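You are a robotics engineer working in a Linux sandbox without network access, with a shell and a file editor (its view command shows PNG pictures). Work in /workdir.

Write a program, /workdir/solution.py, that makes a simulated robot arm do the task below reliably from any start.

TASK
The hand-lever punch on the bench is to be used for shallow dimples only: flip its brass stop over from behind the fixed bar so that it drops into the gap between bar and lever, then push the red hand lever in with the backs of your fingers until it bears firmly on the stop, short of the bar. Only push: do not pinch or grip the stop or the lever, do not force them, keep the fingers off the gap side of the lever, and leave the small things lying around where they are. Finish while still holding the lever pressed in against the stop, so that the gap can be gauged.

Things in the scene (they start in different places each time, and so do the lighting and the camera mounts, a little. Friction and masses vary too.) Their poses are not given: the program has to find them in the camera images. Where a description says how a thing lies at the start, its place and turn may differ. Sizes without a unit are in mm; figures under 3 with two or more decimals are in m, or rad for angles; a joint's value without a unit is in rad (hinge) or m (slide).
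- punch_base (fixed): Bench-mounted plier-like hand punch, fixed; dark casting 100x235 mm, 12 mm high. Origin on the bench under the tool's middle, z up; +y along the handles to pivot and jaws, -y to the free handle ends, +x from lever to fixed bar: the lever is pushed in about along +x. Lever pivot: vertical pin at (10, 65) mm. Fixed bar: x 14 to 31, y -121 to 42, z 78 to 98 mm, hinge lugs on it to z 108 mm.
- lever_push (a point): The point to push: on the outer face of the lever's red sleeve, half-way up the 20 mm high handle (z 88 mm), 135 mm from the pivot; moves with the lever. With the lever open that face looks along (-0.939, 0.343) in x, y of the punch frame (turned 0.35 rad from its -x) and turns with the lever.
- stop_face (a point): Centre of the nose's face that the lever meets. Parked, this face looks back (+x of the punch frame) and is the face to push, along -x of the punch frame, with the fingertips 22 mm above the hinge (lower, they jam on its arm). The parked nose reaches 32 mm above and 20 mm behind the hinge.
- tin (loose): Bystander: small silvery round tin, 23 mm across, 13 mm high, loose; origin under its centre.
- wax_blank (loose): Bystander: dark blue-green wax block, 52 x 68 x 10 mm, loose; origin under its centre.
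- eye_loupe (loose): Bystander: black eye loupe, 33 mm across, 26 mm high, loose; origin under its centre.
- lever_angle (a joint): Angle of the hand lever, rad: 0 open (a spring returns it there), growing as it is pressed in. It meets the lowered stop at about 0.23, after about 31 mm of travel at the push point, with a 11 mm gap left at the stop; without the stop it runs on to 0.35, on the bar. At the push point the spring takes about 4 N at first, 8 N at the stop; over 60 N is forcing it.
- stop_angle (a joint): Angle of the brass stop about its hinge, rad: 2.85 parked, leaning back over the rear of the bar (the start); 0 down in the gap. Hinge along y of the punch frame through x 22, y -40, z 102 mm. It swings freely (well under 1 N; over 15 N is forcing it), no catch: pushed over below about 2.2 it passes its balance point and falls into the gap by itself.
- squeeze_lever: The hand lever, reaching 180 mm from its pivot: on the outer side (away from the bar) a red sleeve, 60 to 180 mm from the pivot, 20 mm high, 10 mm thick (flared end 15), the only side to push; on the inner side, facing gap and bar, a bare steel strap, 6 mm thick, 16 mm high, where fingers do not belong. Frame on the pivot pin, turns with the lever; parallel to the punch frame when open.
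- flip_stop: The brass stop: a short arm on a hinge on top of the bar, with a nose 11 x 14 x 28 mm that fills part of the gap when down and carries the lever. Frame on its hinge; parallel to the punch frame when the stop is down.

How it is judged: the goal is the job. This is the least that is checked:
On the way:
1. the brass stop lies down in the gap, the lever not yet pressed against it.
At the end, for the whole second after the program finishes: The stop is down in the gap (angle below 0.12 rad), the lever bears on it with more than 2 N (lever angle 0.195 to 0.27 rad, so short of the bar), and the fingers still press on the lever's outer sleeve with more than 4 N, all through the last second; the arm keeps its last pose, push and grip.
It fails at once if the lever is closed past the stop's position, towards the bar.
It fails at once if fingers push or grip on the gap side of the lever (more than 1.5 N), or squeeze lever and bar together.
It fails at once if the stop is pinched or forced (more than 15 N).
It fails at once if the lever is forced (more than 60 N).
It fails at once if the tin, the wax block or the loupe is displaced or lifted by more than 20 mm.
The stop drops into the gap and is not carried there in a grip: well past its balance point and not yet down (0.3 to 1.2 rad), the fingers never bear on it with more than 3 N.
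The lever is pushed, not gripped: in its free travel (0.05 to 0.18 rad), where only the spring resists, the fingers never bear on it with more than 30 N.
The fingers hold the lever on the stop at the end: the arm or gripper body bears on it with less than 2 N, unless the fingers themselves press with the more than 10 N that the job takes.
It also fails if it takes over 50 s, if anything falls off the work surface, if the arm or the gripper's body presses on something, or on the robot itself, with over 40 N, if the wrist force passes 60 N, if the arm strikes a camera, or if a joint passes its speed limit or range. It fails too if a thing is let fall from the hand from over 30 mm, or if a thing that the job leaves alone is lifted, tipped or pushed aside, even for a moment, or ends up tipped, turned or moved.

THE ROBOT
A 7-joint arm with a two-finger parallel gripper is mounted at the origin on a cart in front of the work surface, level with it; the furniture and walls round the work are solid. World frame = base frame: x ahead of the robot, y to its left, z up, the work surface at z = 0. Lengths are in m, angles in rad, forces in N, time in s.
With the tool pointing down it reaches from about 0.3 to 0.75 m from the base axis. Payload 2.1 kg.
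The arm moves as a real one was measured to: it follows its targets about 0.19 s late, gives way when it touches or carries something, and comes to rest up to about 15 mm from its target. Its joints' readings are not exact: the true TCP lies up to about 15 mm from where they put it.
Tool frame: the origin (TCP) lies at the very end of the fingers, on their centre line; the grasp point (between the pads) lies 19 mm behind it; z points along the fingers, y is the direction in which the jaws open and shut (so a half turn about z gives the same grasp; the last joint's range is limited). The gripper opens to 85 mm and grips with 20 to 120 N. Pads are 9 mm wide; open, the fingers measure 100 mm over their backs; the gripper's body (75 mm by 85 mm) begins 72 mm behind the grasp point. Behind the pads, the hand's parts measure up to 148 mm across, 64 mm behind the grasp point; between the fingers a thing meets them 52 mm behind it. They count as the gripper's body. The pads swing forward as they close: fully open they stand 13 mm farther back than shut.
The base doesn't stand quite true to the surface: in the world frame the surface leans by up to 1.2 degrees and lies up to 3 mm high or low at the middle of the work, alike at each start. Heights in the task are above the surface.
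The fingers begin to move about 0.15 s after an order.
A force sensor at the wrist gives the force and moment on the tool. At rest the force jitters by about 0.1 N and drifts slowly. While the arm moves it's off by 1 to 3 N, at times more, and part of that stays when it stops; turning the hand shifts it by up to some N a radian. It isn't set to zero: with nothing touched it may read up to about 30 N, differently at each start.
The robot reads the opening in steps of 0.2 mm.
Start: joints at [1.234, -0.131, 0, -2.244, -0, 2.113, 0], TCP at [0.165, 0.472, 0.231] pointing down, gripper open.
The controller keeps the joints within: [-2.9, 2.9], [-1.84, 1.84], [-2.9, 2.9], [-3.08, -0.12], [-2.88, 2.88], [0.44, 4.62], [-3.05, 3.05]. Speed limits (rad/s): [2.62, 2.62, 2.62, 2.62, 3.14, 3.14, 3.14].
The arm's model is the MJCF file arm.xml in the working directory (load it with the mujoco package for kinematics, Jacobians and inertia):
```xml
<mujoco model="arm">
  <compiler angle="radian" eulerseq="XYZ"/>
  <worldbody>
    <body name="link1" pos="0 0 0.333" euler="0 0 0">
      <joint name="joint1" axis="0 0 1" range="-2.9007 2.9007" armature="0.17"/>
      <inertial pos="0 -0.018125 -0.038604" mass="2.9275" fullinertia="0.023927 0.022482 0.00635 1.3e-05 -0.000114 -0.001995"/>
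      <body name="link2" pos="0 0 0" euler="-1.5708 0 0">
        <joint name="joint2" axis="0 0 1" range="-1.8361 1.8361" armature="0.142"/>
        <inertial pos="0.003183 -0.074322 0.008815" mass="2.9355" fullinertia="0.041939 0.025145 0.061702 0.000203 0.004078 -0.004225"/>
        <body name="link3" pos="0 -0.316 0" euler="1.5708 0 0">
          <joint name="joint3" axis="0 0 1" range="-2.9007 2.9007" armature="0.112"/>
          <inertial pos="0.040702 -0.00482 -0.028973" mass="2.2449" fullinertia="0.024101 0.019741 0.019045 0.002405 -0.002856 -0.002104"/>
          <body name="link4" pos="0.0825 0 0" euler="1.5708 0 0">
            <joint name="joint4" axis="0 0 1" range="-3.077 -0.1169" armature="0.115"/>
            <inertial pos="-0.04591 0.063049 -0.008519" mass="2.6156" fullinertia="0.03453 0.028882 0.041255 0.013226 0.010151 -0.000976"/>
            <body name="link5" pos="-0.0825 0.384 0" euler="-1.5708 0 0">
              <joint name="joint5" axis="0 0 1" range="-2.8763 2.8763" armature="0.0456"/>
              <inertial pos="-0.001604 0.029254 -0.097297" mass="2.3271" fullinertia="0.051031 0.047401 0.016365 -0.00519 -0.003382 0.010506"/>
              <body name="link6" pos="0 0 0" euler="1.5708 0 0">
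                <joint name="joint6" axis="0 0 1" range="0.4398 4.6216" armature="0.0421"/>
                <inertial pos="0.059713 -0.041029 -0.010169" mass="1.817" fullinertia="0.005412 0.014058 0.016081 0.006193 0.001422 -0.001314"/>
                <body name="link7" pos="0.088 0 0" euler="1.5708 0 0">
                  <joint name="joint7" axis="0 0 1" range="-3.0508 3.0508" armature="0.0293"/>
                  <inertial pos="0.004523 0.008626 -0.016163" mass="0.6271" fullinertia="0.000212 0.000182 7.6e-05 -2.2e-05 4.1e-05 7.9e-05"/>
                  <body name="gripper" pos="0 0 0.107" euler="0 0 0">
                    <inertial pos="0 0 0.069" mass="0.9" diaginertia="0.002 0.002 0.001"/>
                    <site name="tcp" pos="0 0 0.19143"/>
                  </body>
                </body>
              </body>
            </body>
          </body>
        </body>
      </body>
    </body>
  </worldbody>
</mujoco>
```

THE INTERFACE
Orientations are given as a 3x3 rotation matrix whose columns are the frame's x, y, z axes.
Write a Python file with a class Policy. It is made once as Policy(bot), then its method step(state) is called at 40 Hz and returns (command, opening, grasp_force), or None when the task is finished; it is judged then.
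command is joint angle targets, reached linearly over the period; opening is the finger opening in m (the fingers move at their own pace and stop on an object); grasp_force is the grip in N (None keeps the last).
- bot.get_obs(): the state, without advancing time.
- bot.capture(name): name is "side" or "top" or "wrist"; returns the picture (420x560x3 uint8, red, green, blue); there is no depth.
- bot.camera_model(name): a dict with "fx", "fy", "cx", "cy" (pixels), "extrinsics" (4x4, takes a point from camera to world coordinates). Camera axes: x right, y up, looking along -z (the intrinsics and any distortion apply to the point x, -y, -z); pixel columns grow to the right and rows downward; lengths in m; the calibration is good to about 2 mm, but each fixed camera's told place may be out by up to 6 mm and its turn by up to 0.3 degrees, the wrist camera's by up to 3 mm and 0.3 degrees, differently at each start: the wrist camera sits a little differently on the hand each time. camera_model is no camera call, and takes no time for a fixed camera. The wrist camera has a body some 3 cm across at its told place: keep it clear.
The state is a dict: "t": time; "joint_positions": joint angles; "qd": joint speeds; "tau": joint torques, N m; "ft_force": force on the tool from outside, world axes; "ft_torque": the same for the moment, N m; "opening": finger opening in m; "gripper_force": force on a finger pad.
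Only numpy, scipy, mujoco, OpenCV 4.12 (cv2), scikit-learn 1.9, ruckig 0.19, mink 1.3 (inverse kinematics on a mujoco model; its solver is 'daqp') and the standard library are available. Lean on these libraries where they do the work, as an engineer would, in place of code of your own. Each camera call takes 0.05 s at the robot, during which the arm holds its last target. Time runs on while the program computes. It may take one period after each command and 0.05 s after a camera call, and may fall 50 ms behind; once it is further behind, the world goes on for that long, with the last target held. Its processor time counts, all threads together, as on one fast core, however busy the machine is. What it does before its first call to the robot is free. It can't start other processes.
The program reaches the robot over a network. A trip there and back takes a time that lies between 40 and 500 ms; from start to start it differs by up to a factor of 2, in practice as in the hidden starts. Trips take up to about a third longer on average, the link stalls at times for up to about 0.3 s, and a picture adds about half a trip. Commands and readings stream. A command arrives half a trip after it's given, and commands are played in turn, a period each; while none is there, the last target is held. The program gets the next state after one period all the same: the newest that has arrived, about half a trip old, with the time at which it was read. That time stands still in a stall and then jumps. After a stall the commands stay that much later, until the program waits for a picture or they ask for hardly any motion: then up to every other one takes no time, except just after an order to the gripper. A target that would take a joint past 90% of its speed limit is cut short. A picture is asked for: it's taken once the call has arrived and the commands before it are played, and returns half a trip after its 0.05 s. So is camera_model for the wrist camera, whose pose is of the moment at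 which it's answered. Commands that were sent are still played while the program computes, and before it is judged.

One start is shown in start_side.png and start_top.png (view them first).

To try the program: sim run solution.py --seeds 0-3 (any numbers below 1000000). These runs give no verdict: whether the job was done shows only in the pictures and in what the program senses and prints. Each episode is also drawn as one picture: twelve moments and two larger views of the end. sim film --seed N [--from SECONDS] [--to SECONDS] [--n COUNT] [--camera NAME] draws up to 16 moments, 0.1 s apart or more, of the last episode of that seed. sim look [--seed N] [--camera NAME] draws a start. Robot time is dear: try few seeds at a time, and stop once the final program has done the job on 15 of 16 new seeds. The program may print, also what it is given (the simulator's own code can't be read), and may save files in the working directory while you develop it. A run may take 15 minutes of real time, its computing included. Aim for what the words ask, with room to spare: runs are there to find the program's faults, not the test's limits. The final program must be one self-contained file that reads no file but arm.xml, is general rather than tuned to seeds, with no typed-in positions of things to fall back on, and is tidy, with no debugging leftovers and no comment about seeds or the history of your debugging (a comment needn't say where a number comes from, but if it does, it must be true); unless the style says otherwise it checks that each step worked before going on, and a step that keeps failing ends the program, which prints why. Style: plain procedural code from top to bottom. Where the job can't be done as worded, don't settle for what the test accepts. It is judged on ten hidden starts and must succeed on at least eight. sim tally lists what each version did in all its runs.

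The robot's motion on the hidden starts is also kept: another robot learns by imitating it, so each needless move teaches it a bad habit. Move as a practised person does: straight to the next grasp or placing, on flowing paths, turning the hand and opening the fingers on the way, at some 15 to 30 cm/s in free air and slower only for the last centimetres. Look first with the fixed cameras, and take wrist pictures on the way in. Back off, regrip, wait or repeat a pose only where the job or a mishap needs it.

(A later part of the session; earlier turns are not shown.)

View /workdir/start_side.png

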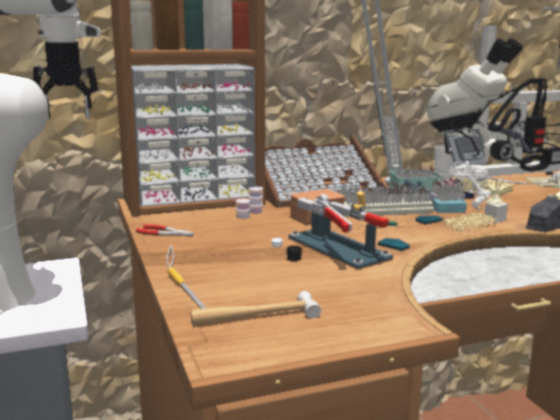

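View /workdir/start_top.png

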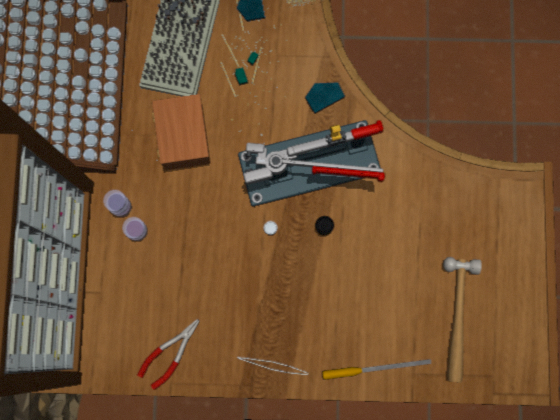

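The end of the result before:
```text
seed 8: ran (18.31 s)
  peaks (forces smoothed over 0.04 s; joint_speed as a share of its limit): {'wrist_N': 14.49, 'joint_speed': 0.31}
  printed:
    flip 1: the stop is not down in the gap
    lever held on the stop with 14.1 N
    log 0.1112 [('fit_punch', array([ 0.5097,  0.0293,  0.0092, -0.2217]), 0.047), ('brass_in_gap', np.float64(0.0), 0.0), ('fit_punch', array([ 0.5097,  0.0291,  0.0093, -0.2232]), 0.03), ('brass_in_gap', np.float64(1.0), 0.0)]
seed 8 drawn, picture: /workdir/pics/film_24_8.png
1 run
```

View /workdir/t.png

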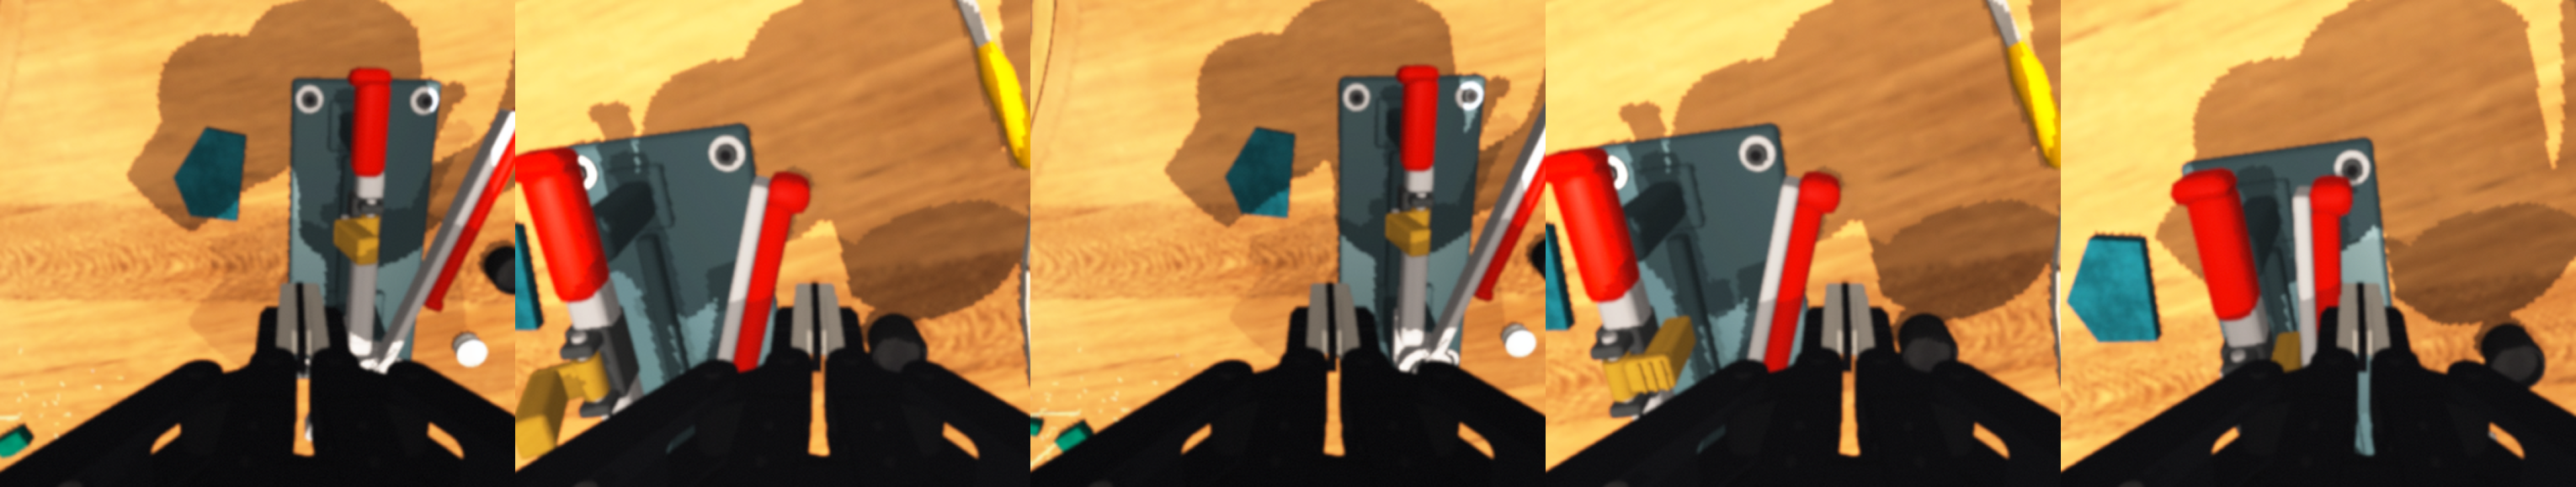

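```bash
cd /workdir; sim run solution.py --seeds 100-107
```

```text
seed 100: ran (11.49 s)
  peaks (forces smoothed over 0.04 s; joint_speed as a share of its limit): {'wrist_N': 14.59, 'joint_speed': 0.31}
  printed:
    lever held on the stop with 14.0 N
seed 101: ran (11.9 s)
  peaks (forces smoothed over 0.04 s; joint_speed as a share of its limit): {'wrist_N': 16.29, 'joint_speed': 0.33}
  printed:
    lever held on the stop with 14.9 N
seed 102: ran (11.48 s, 0.05 s of it while the program computed)
  peaks (forces smoothed over 0.04 s; joint_speed as a share of its limit): {'wrist_N': 14.45, 'joint_speed': 0.3}
  printed:
    lever held on the stop with 14.0 N
seed 103: ran (11.27 s)
  peaks (forces smoothed over 0.04 s; joint_speed as a share of its limit): {'wrist_N': 14.68, 'joint_speed': 0.35}
  printed:
    lever held on the stop with 14.0 N
seed 104: ran (11.59 s)
  peaks (forces smoothed over 0.04 s; joint_speed as a share of its limit): {'wrist_N': 14.69, 'joint_speed': 0.3}
  printed:
    lever held on the stop with 14.1 N
seed 105: ran (11.3 s, 0.05 s of it while the program computed)
  peaks (forces smoothed over 0.04 s; joint_speed as a share of its limit): {'wrist_N': 14.64, 'joint_speed': 0.29}
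  printed:
    lever held on the stop with 13.9 N
seed 106: ran (11.99 s)
  peaks (forces smoothed over 0.04 s; joint_speed as a share of its limit): {'wrist_N': 14.69, 'joint_speed': 0.32}
  printed:
    lever held on the stop with 14.0 N
seed 107: ran (11.72 s, 0.09 s of it while the program computed)
  peaks (forces smoothed over 0.04 s; joint_speed as a share of its limit): {'wrist_N': 14.6, 'joint_speed': 0.32}
  printed:
    lever held on the stop with 14.0 N
seed 100 drawn, picture: /workdir/pics/film_32_100.png
seed 101 drawn, picture: /workdir/pics/film_32_101.png
seed 102 drawn, picture: /workdir/pics/film_32_102.png
seed 103 drawn, picture: /workdir/pics/film_32_103.png
seed 104 drawn, picture: /workdir/pics/film_32_104.png
seed 105 drawn, picture: /workdir/pics/film_32_105.png
seed 106 drawn, picture: /workdir/pics/film_32_106.png
seed 107 drawn, picture: /workdir/pics/film_32_107.png
8 run
```

```bash
cd /workdir; sim run solution.py --seeds 108-115; python - <<'E'
import cv2,glob,numpy as np
T=[]
for k in range(100,116):
    im=cv2.imread(glob.glob(f'pics/film_*_{k}.png')[0])[675+130:675+400,130:430];im=cv2.resize(cv2.convertScaleAbs(im,alpha=1.5),None,fx=1.4,fy=1.4);cv2.putText(im,str(k),(5,20),0,.7,(255,255,255),2);T.append(im)
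cv2.imwrite('t.png',np.vstack([np.hstack(T[i:i+4]) for i in range(0,16,4)]))
E
sim film --seed 112 --from 0.5 --to 11.5 --n 16 --camera side; sim tally
```

View /workdir/t.png

```text
seed 108: ran (11.61 s)
  peaks (forces smoothed over 0.04 s; joint_speed as a share of its limit): {'wrist_N': 14.6, 'joint_speed': 0.31}
  printed:
    lever held on the stop with 13.9 N
seed 109: ran (11.44 s)
  peaks (forces smoothed over 0.04 s; joint_speed as a share of its limit): {'wrist_N': 15.07, 'joint_speed': 0.3}
  printed:
    lever held on the stop with 14.2 N
seed 110: ran (11.32 s)
  peaks (forces smoothed over 0.04 s; joint_speed as a share of its limit): {'wrist_N': 14.59, 'joint_speed': 0.37}
  printed:
    lever held on the stop with 14.2 N
seed 111: ran (11.67 s)
  peaks (forces smoothed over 0.04 s; joint_speed as a share of its limit): {'wrist_N': 14.71, 'joint_speed': 0.36}
  printed:
    lever held on the stop with 14.1 N
seed 112: ran (11.66 s)
  peaks (forces smoothed over 0.04 s; joint_speed as a share of its limit): {'wrist_N': 14.42, 'joint_speed': 0.32}
  printed:
    lever held on the stop with 14.0 N
seed 113: ran (11.64 s)
  peaks (forces smoothed over 0.04 s; joint_speed as a share of its limit): {'wrist_N': 14.53, 'joint_speed': 0.37}
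  printed:
    lever held on the stop with 14.0 N
seed 114: ran (11.43 s)
  peaks (forces smoothed over 0.04 s; joint_speed as a share of its limit): {'wrist_N': 14.63, 'joint_speed': 0.38}
  printed:
    lever held on the stop with 13.9 N
seed 115: ran (11.57 s)
  peaks (forces smoothed over 0.04 s; joint_speed as a share of its limit): {'wrist_N': 14.43, 'joint_speed': 0.35}
  printed:
    lever held on the stop with 13.9 N
seed 108 drawn, picture: /workdir/pics/film_40_108.png
seed 109 drawn, picture: /workdir/pics/film_40_109.png
seed 110 drawn, picture: /workdir/pics/film_40_110.png
seed 111 drawn, picture: /workdir/pics/film_40_111.png
seed 112 drawn, picture: /workdir/pics/film_40_112.png
seed 113 drawn, picture: /workdir/pics/film_40_113.png
seed 114 drawn, picture: /workdir/pics/film_40_114.png
seed 115 drawn, picture: /workdir/pics/film_40_115.png
8 run
picture: /workdir/pics/part_2_112.png
version 1, grab.py: 6 runs, on seeds 0-5; peak wrist force 0 N, highest fall 0 mm, largest shift of a thing to be left alone 0 mm
version 2, ex.py: 3 runs, on seeds 0-2; peak wrist force 1 N, highest fall 0 mm, largest shift of a thing to be left alone 0 mm
version 3, dev.py: 2 runs, on seeds 0-1; peak wrist force 16 N, highest fall 0 mm, largest shift of a thing to be left alone 0 mm
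version 4, dev.py: 4 runs, on seeds 2-5; peak wrist force 6 N, highest fall 0 mm, largest shift of a thing to be left alone 0 mm
version 5, dev.py: 4 runs, on seeds 4-7; peak wrist force 14 N, highest fall 0 mm, largest shift of a thing to be left alone 0 mm
version 6, dev.py: 4 runs, on seeds 3-6; peak wrist force 15 N, highest fall 0 mm, largest shift of a thing to be left alone 0 mm
version 7, dev.py: 1 runs, on seeds 8; peak wrist force 14 N, highest fall 0 mm, largest shift of a thing to be left alone 0 mm
version 8, solution.py as it stands: 16 runs, on seeds 100-115; peak wrist force 16 N, highest fall 0 mm, largest shift of a thing to be left alone 0 mm
```

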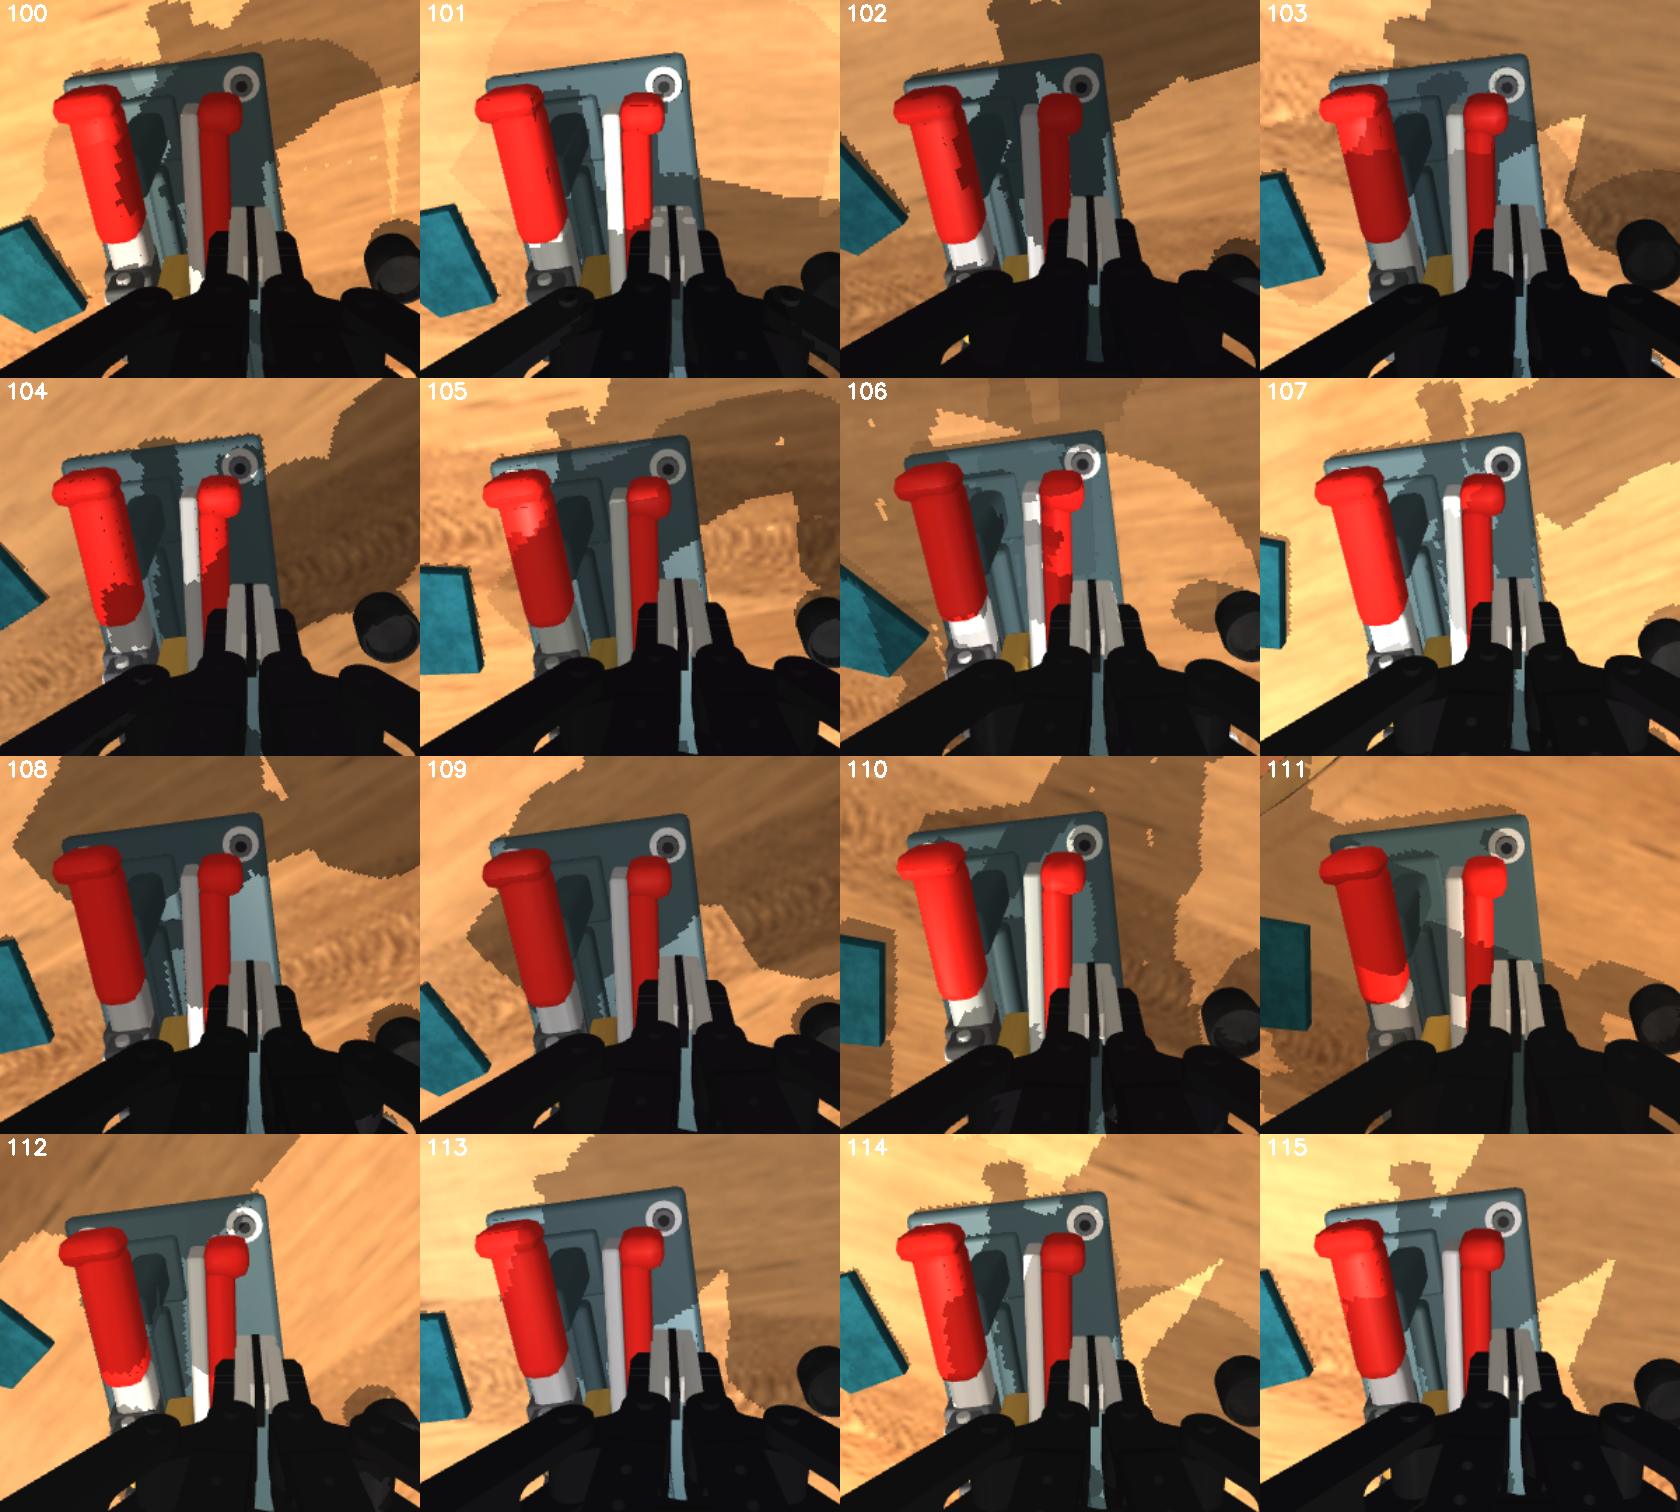

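View /workdir/pics/part_2_112.png

```bash
cd /workdir; rm -rf dev.py miss.py touch.py tail.py grab.py ex.py a.py v.py off.py __pycache__; sed -n '1,60p;175,400p' solution.py
```

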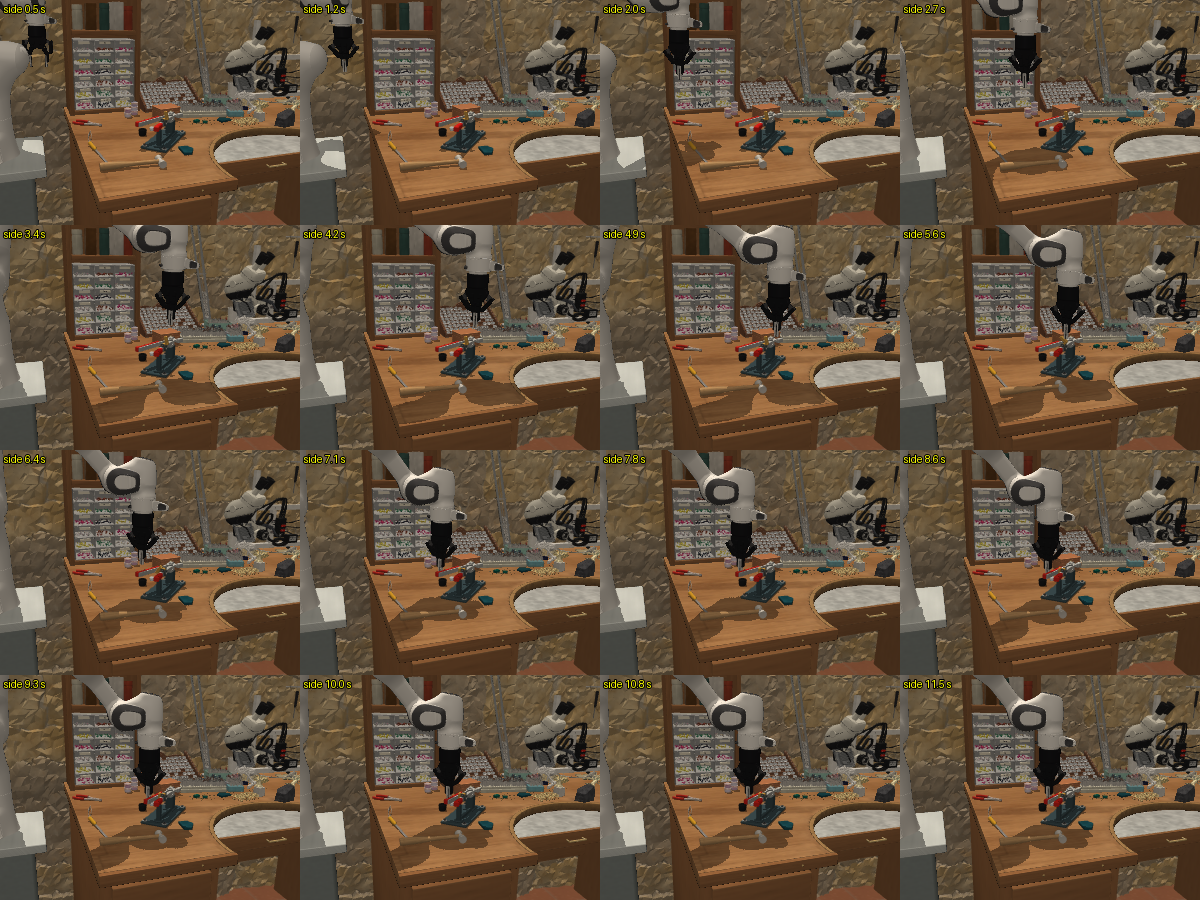

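```text
"""Flip the punch's brass stop into the gap, then hold the hand lever pressed against it.

The top camera finds the punch; a wrist picture on the way in places it relative to the
hand. The shut fingers sweep the stop over, go on down outside the lever and push it in.
Poses of the hand are (x, y, z, yaw), fingers pointing down, their backs facing along yaw.
"""
import itertools

import cv2
import mink
import mujoco
import numpy as np
import ruckig
from scipy.integrate import cumulative_trapezoid
from scipy.interpolate import BSpline
from scipy.ndimage import gaussian_filter1d
from scipy.optimize import least_squares
from scipy.spatial.transform import Rotation

DT = 0.025
GRIP = 40.0             # N, keeps the empty fingers shut
PRESS = 15.0            # N on the lever at the end
TRIES = 3

# The arm acts as springs and dampers at its joints and at its flange (three shifts, three turns).
JOINT_STIFFNESS = np.diag([35, 29, 55, 25, 35, 25, 9.0])
JOINT_DAMPING = np.diag([3.8, 7.0, 4.0, 5.7, 2.6, 2.2, 1.0])
JOINT_FRICTION = np.array([0.7, 0.95, 0.5, 0.85, 0.1, 0.55, 0.35])
JOINT_BIAS = np.array([0.34, -0.5, 0.58, 0.27, 0.12, 0.06, 0.0])
FLANGE_STIFFNESS = np.diag([405.0] * 3 + [15.5] * 3)
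FLANGE_DAMPING = np.diag([37.0] * 3 + [2.0] * 3)

# The punch, in its own frame.
PIVOT = np.array([0.010, 0.065, 0.0])
HINGE = np.array([0.022, -0.040, 0.102])
LEVER_OPEN = 0.35       # turn of the open lever away from the bar
LEVER_AT_STOP = 0.23
SPRING = (4.0, 8.0)     # N at the push point, open and at the stop
PUSH_RADIUS = 0.135
SLEEVE_FACE = 0.0116    # from the lever's centre line to the sleeve's outer face
SLEEVE_CENTRES = np.array([[-0.0375, -0.0455, 0.093], [0.0228, -0.0945, 0.093]])  # lever, bar

# Where the fingertips go, in the punch frame.
FINGER_BACK = 0.0075    # from the TCP to the back of a shut finger
PUSH_Z = 0.082
HOVER = (0.070, HINGE[1], 0.180, 0.0)
# The flip, as (x, z) of the leading fingertip from the hinge. It meets the face 22 mm up and
# rises with it as it turns: a level push would have to slide down the face, and wedges.
FLIP = [(0.044, 0.048), (0.038, 0.022), (0.024, 0.0165), (0.014, 0.0215), (0.004, 0.0275),
        (-0.015, 0.0265), (-0.050, 0.027)]


class Failed(Exception):
    """A step that cannot be completed; the message says why."""


# ---------------------------------------------------------------- geometry

def turn(yaw):
    return Rotation.from_euler("z", yaw).as_matrix()
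        return np.concatenate([
            np.min([silhouette_distance(camera, to_world(punch, core), radius, pixels)
                    for core, radius in solids], axis=0)
            for solids, pixels in zip(SLEEVES, (lever, bar))])

    fit = least_squares(misfit, rough, loss="soft_l1", f_scale=0.4, x_scale=[1, 1, 1, 10],
                        ftol=1e-4, max_nfev=25)
    good = np.percentile(np.abs(fit.fun), 80) < 1.2 and abs(fit.x[2]) < 0.025
    return fit.x if good else None


def brass_in_gap(image, camera, punch):
    """The share of brass pixels where the lowered stop's nose would be seen."""
    nose = [(0.003, HINGE[1] + y, z)
            for y in np.linspace(-0.004, 0.004, 5) for z in np.linspace(0.088, 0.102, 6)]
    pixels, _ = project(camera, to_world(punch, nose))
    colours = cv2.remap(image, pixels[None].astype(np.float32), None, cv2.INTER_LINEAR)
    red, green, blue = colours[0].T.astype(float)
    return np.mean((green - blue > 0.38 * red) & (green > 0.65 * red) & (red > green))


# ---------------------------------------------------------------- motion

class Arm:
    """The newest state, the last target and the kinematics."""

    def __init__(self):
        model = mujoco.MjModel.from_xml_path("arm.xml")
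        self.planned = mink.Configuration(model)
        self.sensed = mink.Configuration(model)
        self.tool = mink.FrameTask("tcp", "site", position_cost=1.0, orientation_cost=1.0)
        self.elbow = mink.PostureTask(model, cost=[0, 0, 0.05, 0, 0, 0, 0])
        self.elbow.set_target(np.zeros(7))
        self.limits = [mink.ConfigurationLimit(model)]
        self.state = None
        self.target = None
        self.joint_speeds = np.zeros(7)


def sensed_pose(arm):
    arm.sensed.update(arm.state["joint_positions"])
    frame = arm.sensed.get_transform_frame_to_world("tcp", "site").as_matrix()
    return np.r_[frame[:3, 3], np.arctan2(frame[1, 1], frame[0, 1])]


def command(arm, pose, push=(0.0, 0.0, 0.0)):
    """One period's order: the hand to this pose, exerting this force, the fingers shut."""
    arm.target = np.array(pose)
    rotation = mink.SO3.from_matrix(turn(pose[3]) @ [[0, 1, 0], [1, 0, 0], [0, 0, -1]])
    arm.tool.set_target(mink.SE3.from_rotation_and_translation(rotation, arm.target[:3]))
    before = arm.planned.q.copy()
    for _ in range(2):
        velocity = mink.solve_ik(arm.planned, [arm.tool, arm.elbow], DT, "daqp", 1e-6, limits=arm.limits)
        arm.planned.integrate_inplace(velocity, DT)
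    speeds = (arm.planned.q - before) / DT
    accelerations = (speeds - arm.joint_speeds) / DT
    arm.joint_speeds = speeds

    # Offset the joint targets by as much as the arm will give way to friction, damping, inertia and the push.
    model, data = arm.planned.model, arm.planned.data
    flange, tip = np.zeros((6, 7)), np.zeros((3, 7))
    mujoco.mj_jacBody(model, data, flange[:3], flange[3:], model.body("gripper").id)
    mujoco.mj_jacSite(model, data, tip, None, model.site("tcp").id)
    torque = (JOINT_BIAS + JOINT_FRICTION * np.tanh(speeds / 0.035)
              + (JOINT_DAMPING + flange.T @ FLANGE_DAMPING @ flange) @ speeds
              + arm.planned.get_inertia_matrix() @ accelerations + tip.T @ push)
    give = np.linalg.solve(JOINT_STIFFNESS + flange.T @ FLANGE_STIFFNESS @ flange, torque)
    return arm.planned.q + give, 0.0, GRIP


def path(poses, speed, acceleration):
    """Targets, one a period, along the polygon through these poses with its corners rounded."""
    degree = min(3, len(poses) - 1)
    knots = np.r_[[0] * degree, np.linspace(0, 1, len(poses) - degree + 1), [1] * degree]
    curve = BSpline(knots, np.array(poses), degree)
    grid = np.linspace(0, 1, 2000)
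    # Turning counts as extra distance, which slows the hand in tight bends.
    velocity, bend = curve(grid, 1)[:, :3], curve(grid, 2)[:, :3]
    pace = np.linalg.norm(velocity, axis=1)
    turning = np.linalg.norm(np.cross(velocity, bend), axis=1) / (pace ** 2 + 1e-12)
    arc = cumulative_trapezoid(pace + 0.02 * gaussian_filter1d(turning, 80), grid, initial=0)
    request, timing = ruckig.InputParameter(1), ruckig.Trajectory(1)
    request.target_position = [arc[-1]]
    request.max_velocity, request.max_acceleration, request.max_jerk = [speed], [acceleration], [3 * acceleration]
    ruckig.Ruckig(1).calculate(request, timing)
    done = [timing.at_time(t)[0][0] for t in np.arange(0, timing.duration + DT, DT)]
    return curve(np.interp(done, arc, grid))


def stop_here(arm):
    """The order that drops the plan and any push, and keeps the hand where it is."""
    pose = sensed_pose(arm)
    arm.planned.update(arm.state["joint_positions"])
    for _ in range(3):
        order = command(arm, pose)
    return order


def move(arm, poses, speed, acceleration, bump):
    """Follow a path from the last target. On a force above bump, give way and return False."""
    unloaded = arm.state["ft_force"].copy()
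    bumped = 0
    for pose in path([arm.target, *poses], speed, acceleration):
        yield command(arm, pose)
        bumped = bumped + 1 if np.linalg.norm(arm.state["ft_force"] - unloaded) > bump else 0
        if bumped >= 3:
            yield stop_here(arm)
            return False
    return True


def settle(arm):
    """Hold until the arm has caught up. Returns the force reading at rest."""
    began, forces = arm.state["t"], []
    for _ in range(80):
        yield command(arm, arm.target)
        forces.append(arm.state["ft_force"])
        if arm.state["t"] > began + 0.15 and np.abs(arm.state["qd"]).max() < 0.025:
            break
    return np.mean(forces[-4:], axis=0)


# ---------------------------------------------------------------- the job

def locate_from_above(bot):
    for _ in range(TRIES):
        found = find_sleeves(bot.capture("top"), bot.camera_model("top"))
        if found is not None:
            return found[1]
    raise Failed("the top camera does not show the punch's two red sleeves")


def wrist_view(bot, arm):
    """A wrist picture and the camera's pose, which only belong together if the hand stood still."""
    for _ in range(2 * TRIES):
        before = sensed_pose(arm)
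        view = bot.capture("wrist"), bot.camera_model("wrist")
        arm.state = bot.get_obs()
        if np.linalg.norm((sensed_pose(arm) - before)[:3]) < 0.002:
            return view
    raise Failed("the hand does not come to rest for a picture")


def locate_from_wrist(bot, arm):
    for _ in range(TRIES):
        punch = fit_punch(*wrist_view(bot, arm))
        if punch is not None:
            return punch
    raise Failed("the punch's sleeves cannot be matched in the wrist picture")


def approach(arm, punch):
    """Draw the hand in, clear of the furniture beside the start, and swing it out behind the stop."""
    hover = hand_pose(punch, HOVER)
    drawn_in = arm.target + [-0.03, -0.22, 0, 0]
    swung_out = np.r_[0.25 * drawn_in[:2] + 0.75 * hover[:2], arm.target[2], hover[3]]
    if not (yield from move(arm, [drawn_in, swung_out, hover], speed=0.29, acceleration=0.6, bump=20)):
        raise Failed("the hand met something on its way to the punch")


def flip_stop(bot, arm):
    """Sweep the stop over and go on down outside the lever. Returns the punch pose and the force at rest."""
    ready = push_pose(0, clearance=0.011)
    sweep = [(*(HINGE + [x + FINGER_BACK, 0, z]), 0) for x, z in FLIP]
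    sweep += [ready + [0.004, 0, 0.045, 0], ready + [-0.003, 0, 0.022, 0], ready]
    for attempt in range(1, TRIES + 1):
        yield from settle(arm)
        punch = locate_from_wrist(bot, arm)
        poses = [hand_pose(punch, pose) for pose in sweep]
        swept = yield from move(arm, poses, speed=0.15, acceleration=0.4, bump=9)
        unloaded = yield from settle(arm)
        if swept and brass_in_gap(*wrist_view(bot, arm), punch) > 0.5:
            return punch, unloaded
        why = "the stop is not down in the gap" if swept else "the fingers bumped into the punch"
        print(f"flip {attempt}: {why}")
        if attempt < TRIES:
            hover = hand_pose(punch, HOVER)
            raised = np.r_[arm.target[:2], hover[2:]]
            poses = [(arm.target + raised) / 2, raised, hover]
            if not (yield from move(arm, poses, speed=0.15, acceleration=0.4, bump=20)):
                raise Failed("the hand met something on its way back behind the stop")
    raise Failed(f"{why} after {TRIES} tries")


def press_lever(arm, punch, unloaded):
    """Push the lever in to the stop, raise the push to PRESS, and check that it holds there."""
    touch, half_way, on_stop = (hand_pose(punch, push_pose(a)) for a in (0, LEVER_AT_STOP / 2, LEVER_AT_STOP))
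    inward = turn(on_stop[3])[:, 0]
    stroke = (on_stop - touch)[:3] @ inward
    targets = path([arm.target, touch, half_way, on_stop], 0.05, 0.25)
    travel = (targets - touch)[:, :3] @ inward
    pushes = np.interp(travel, [-0.003, 0.003, stroke], [0, *SPRING])
    push, forces, steady = 0.0, [], 0
    for i in range(int(8 / DT)):
        forces.append((unloaded - arm.state["ft_force"]) @ inward)
        force = np.mean(forces[-3:])
        past_stop = (sensed_pose(arm) - on_stop)[:3] @ inward
        holding = abs(force - PRESS) < 1.5 and np.abs(arm.state["qd"]).max() < 0.02
        steady = steady + 1 if holding else 0
        if past_stop > 0.007:
            yield stop_here(arm)
            raise Failed("the lever does not meet the stop")
        if force > 2 * PRESS or (steady >= 8 and past_stop < -0.008):
            yield stop_here(arm)
            raise Failed("the lever is held up short of the stop")
        if steady >= 8:
            print(f"lever held on the stop with {force:.1f} N")
            return
        if i < len(targets):
            pose, push = targets[i], pushes[i]
        else:
            pose, push = on_stop, min(push + 1.6 * DT * (PRESS - force), 2 * PRESS)
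        yield command(arm, pose, push * inward)
    raise Failed("the push on the lever does not settle")


def job(bot, arm):
    try:
        arm.target = sensed_pose(arm)
        arm.planned.update(arm.state["joint_positions"])
        punch = locate_from_above(bot)
        yield from approach(arm, punch)
        punch, unloaded = yield from flip_stop(bot, arm)
        yield from press_lever(arm, punch, unloaded)
    except Failed as reason:
        print(f"giving up: {reason}")
```

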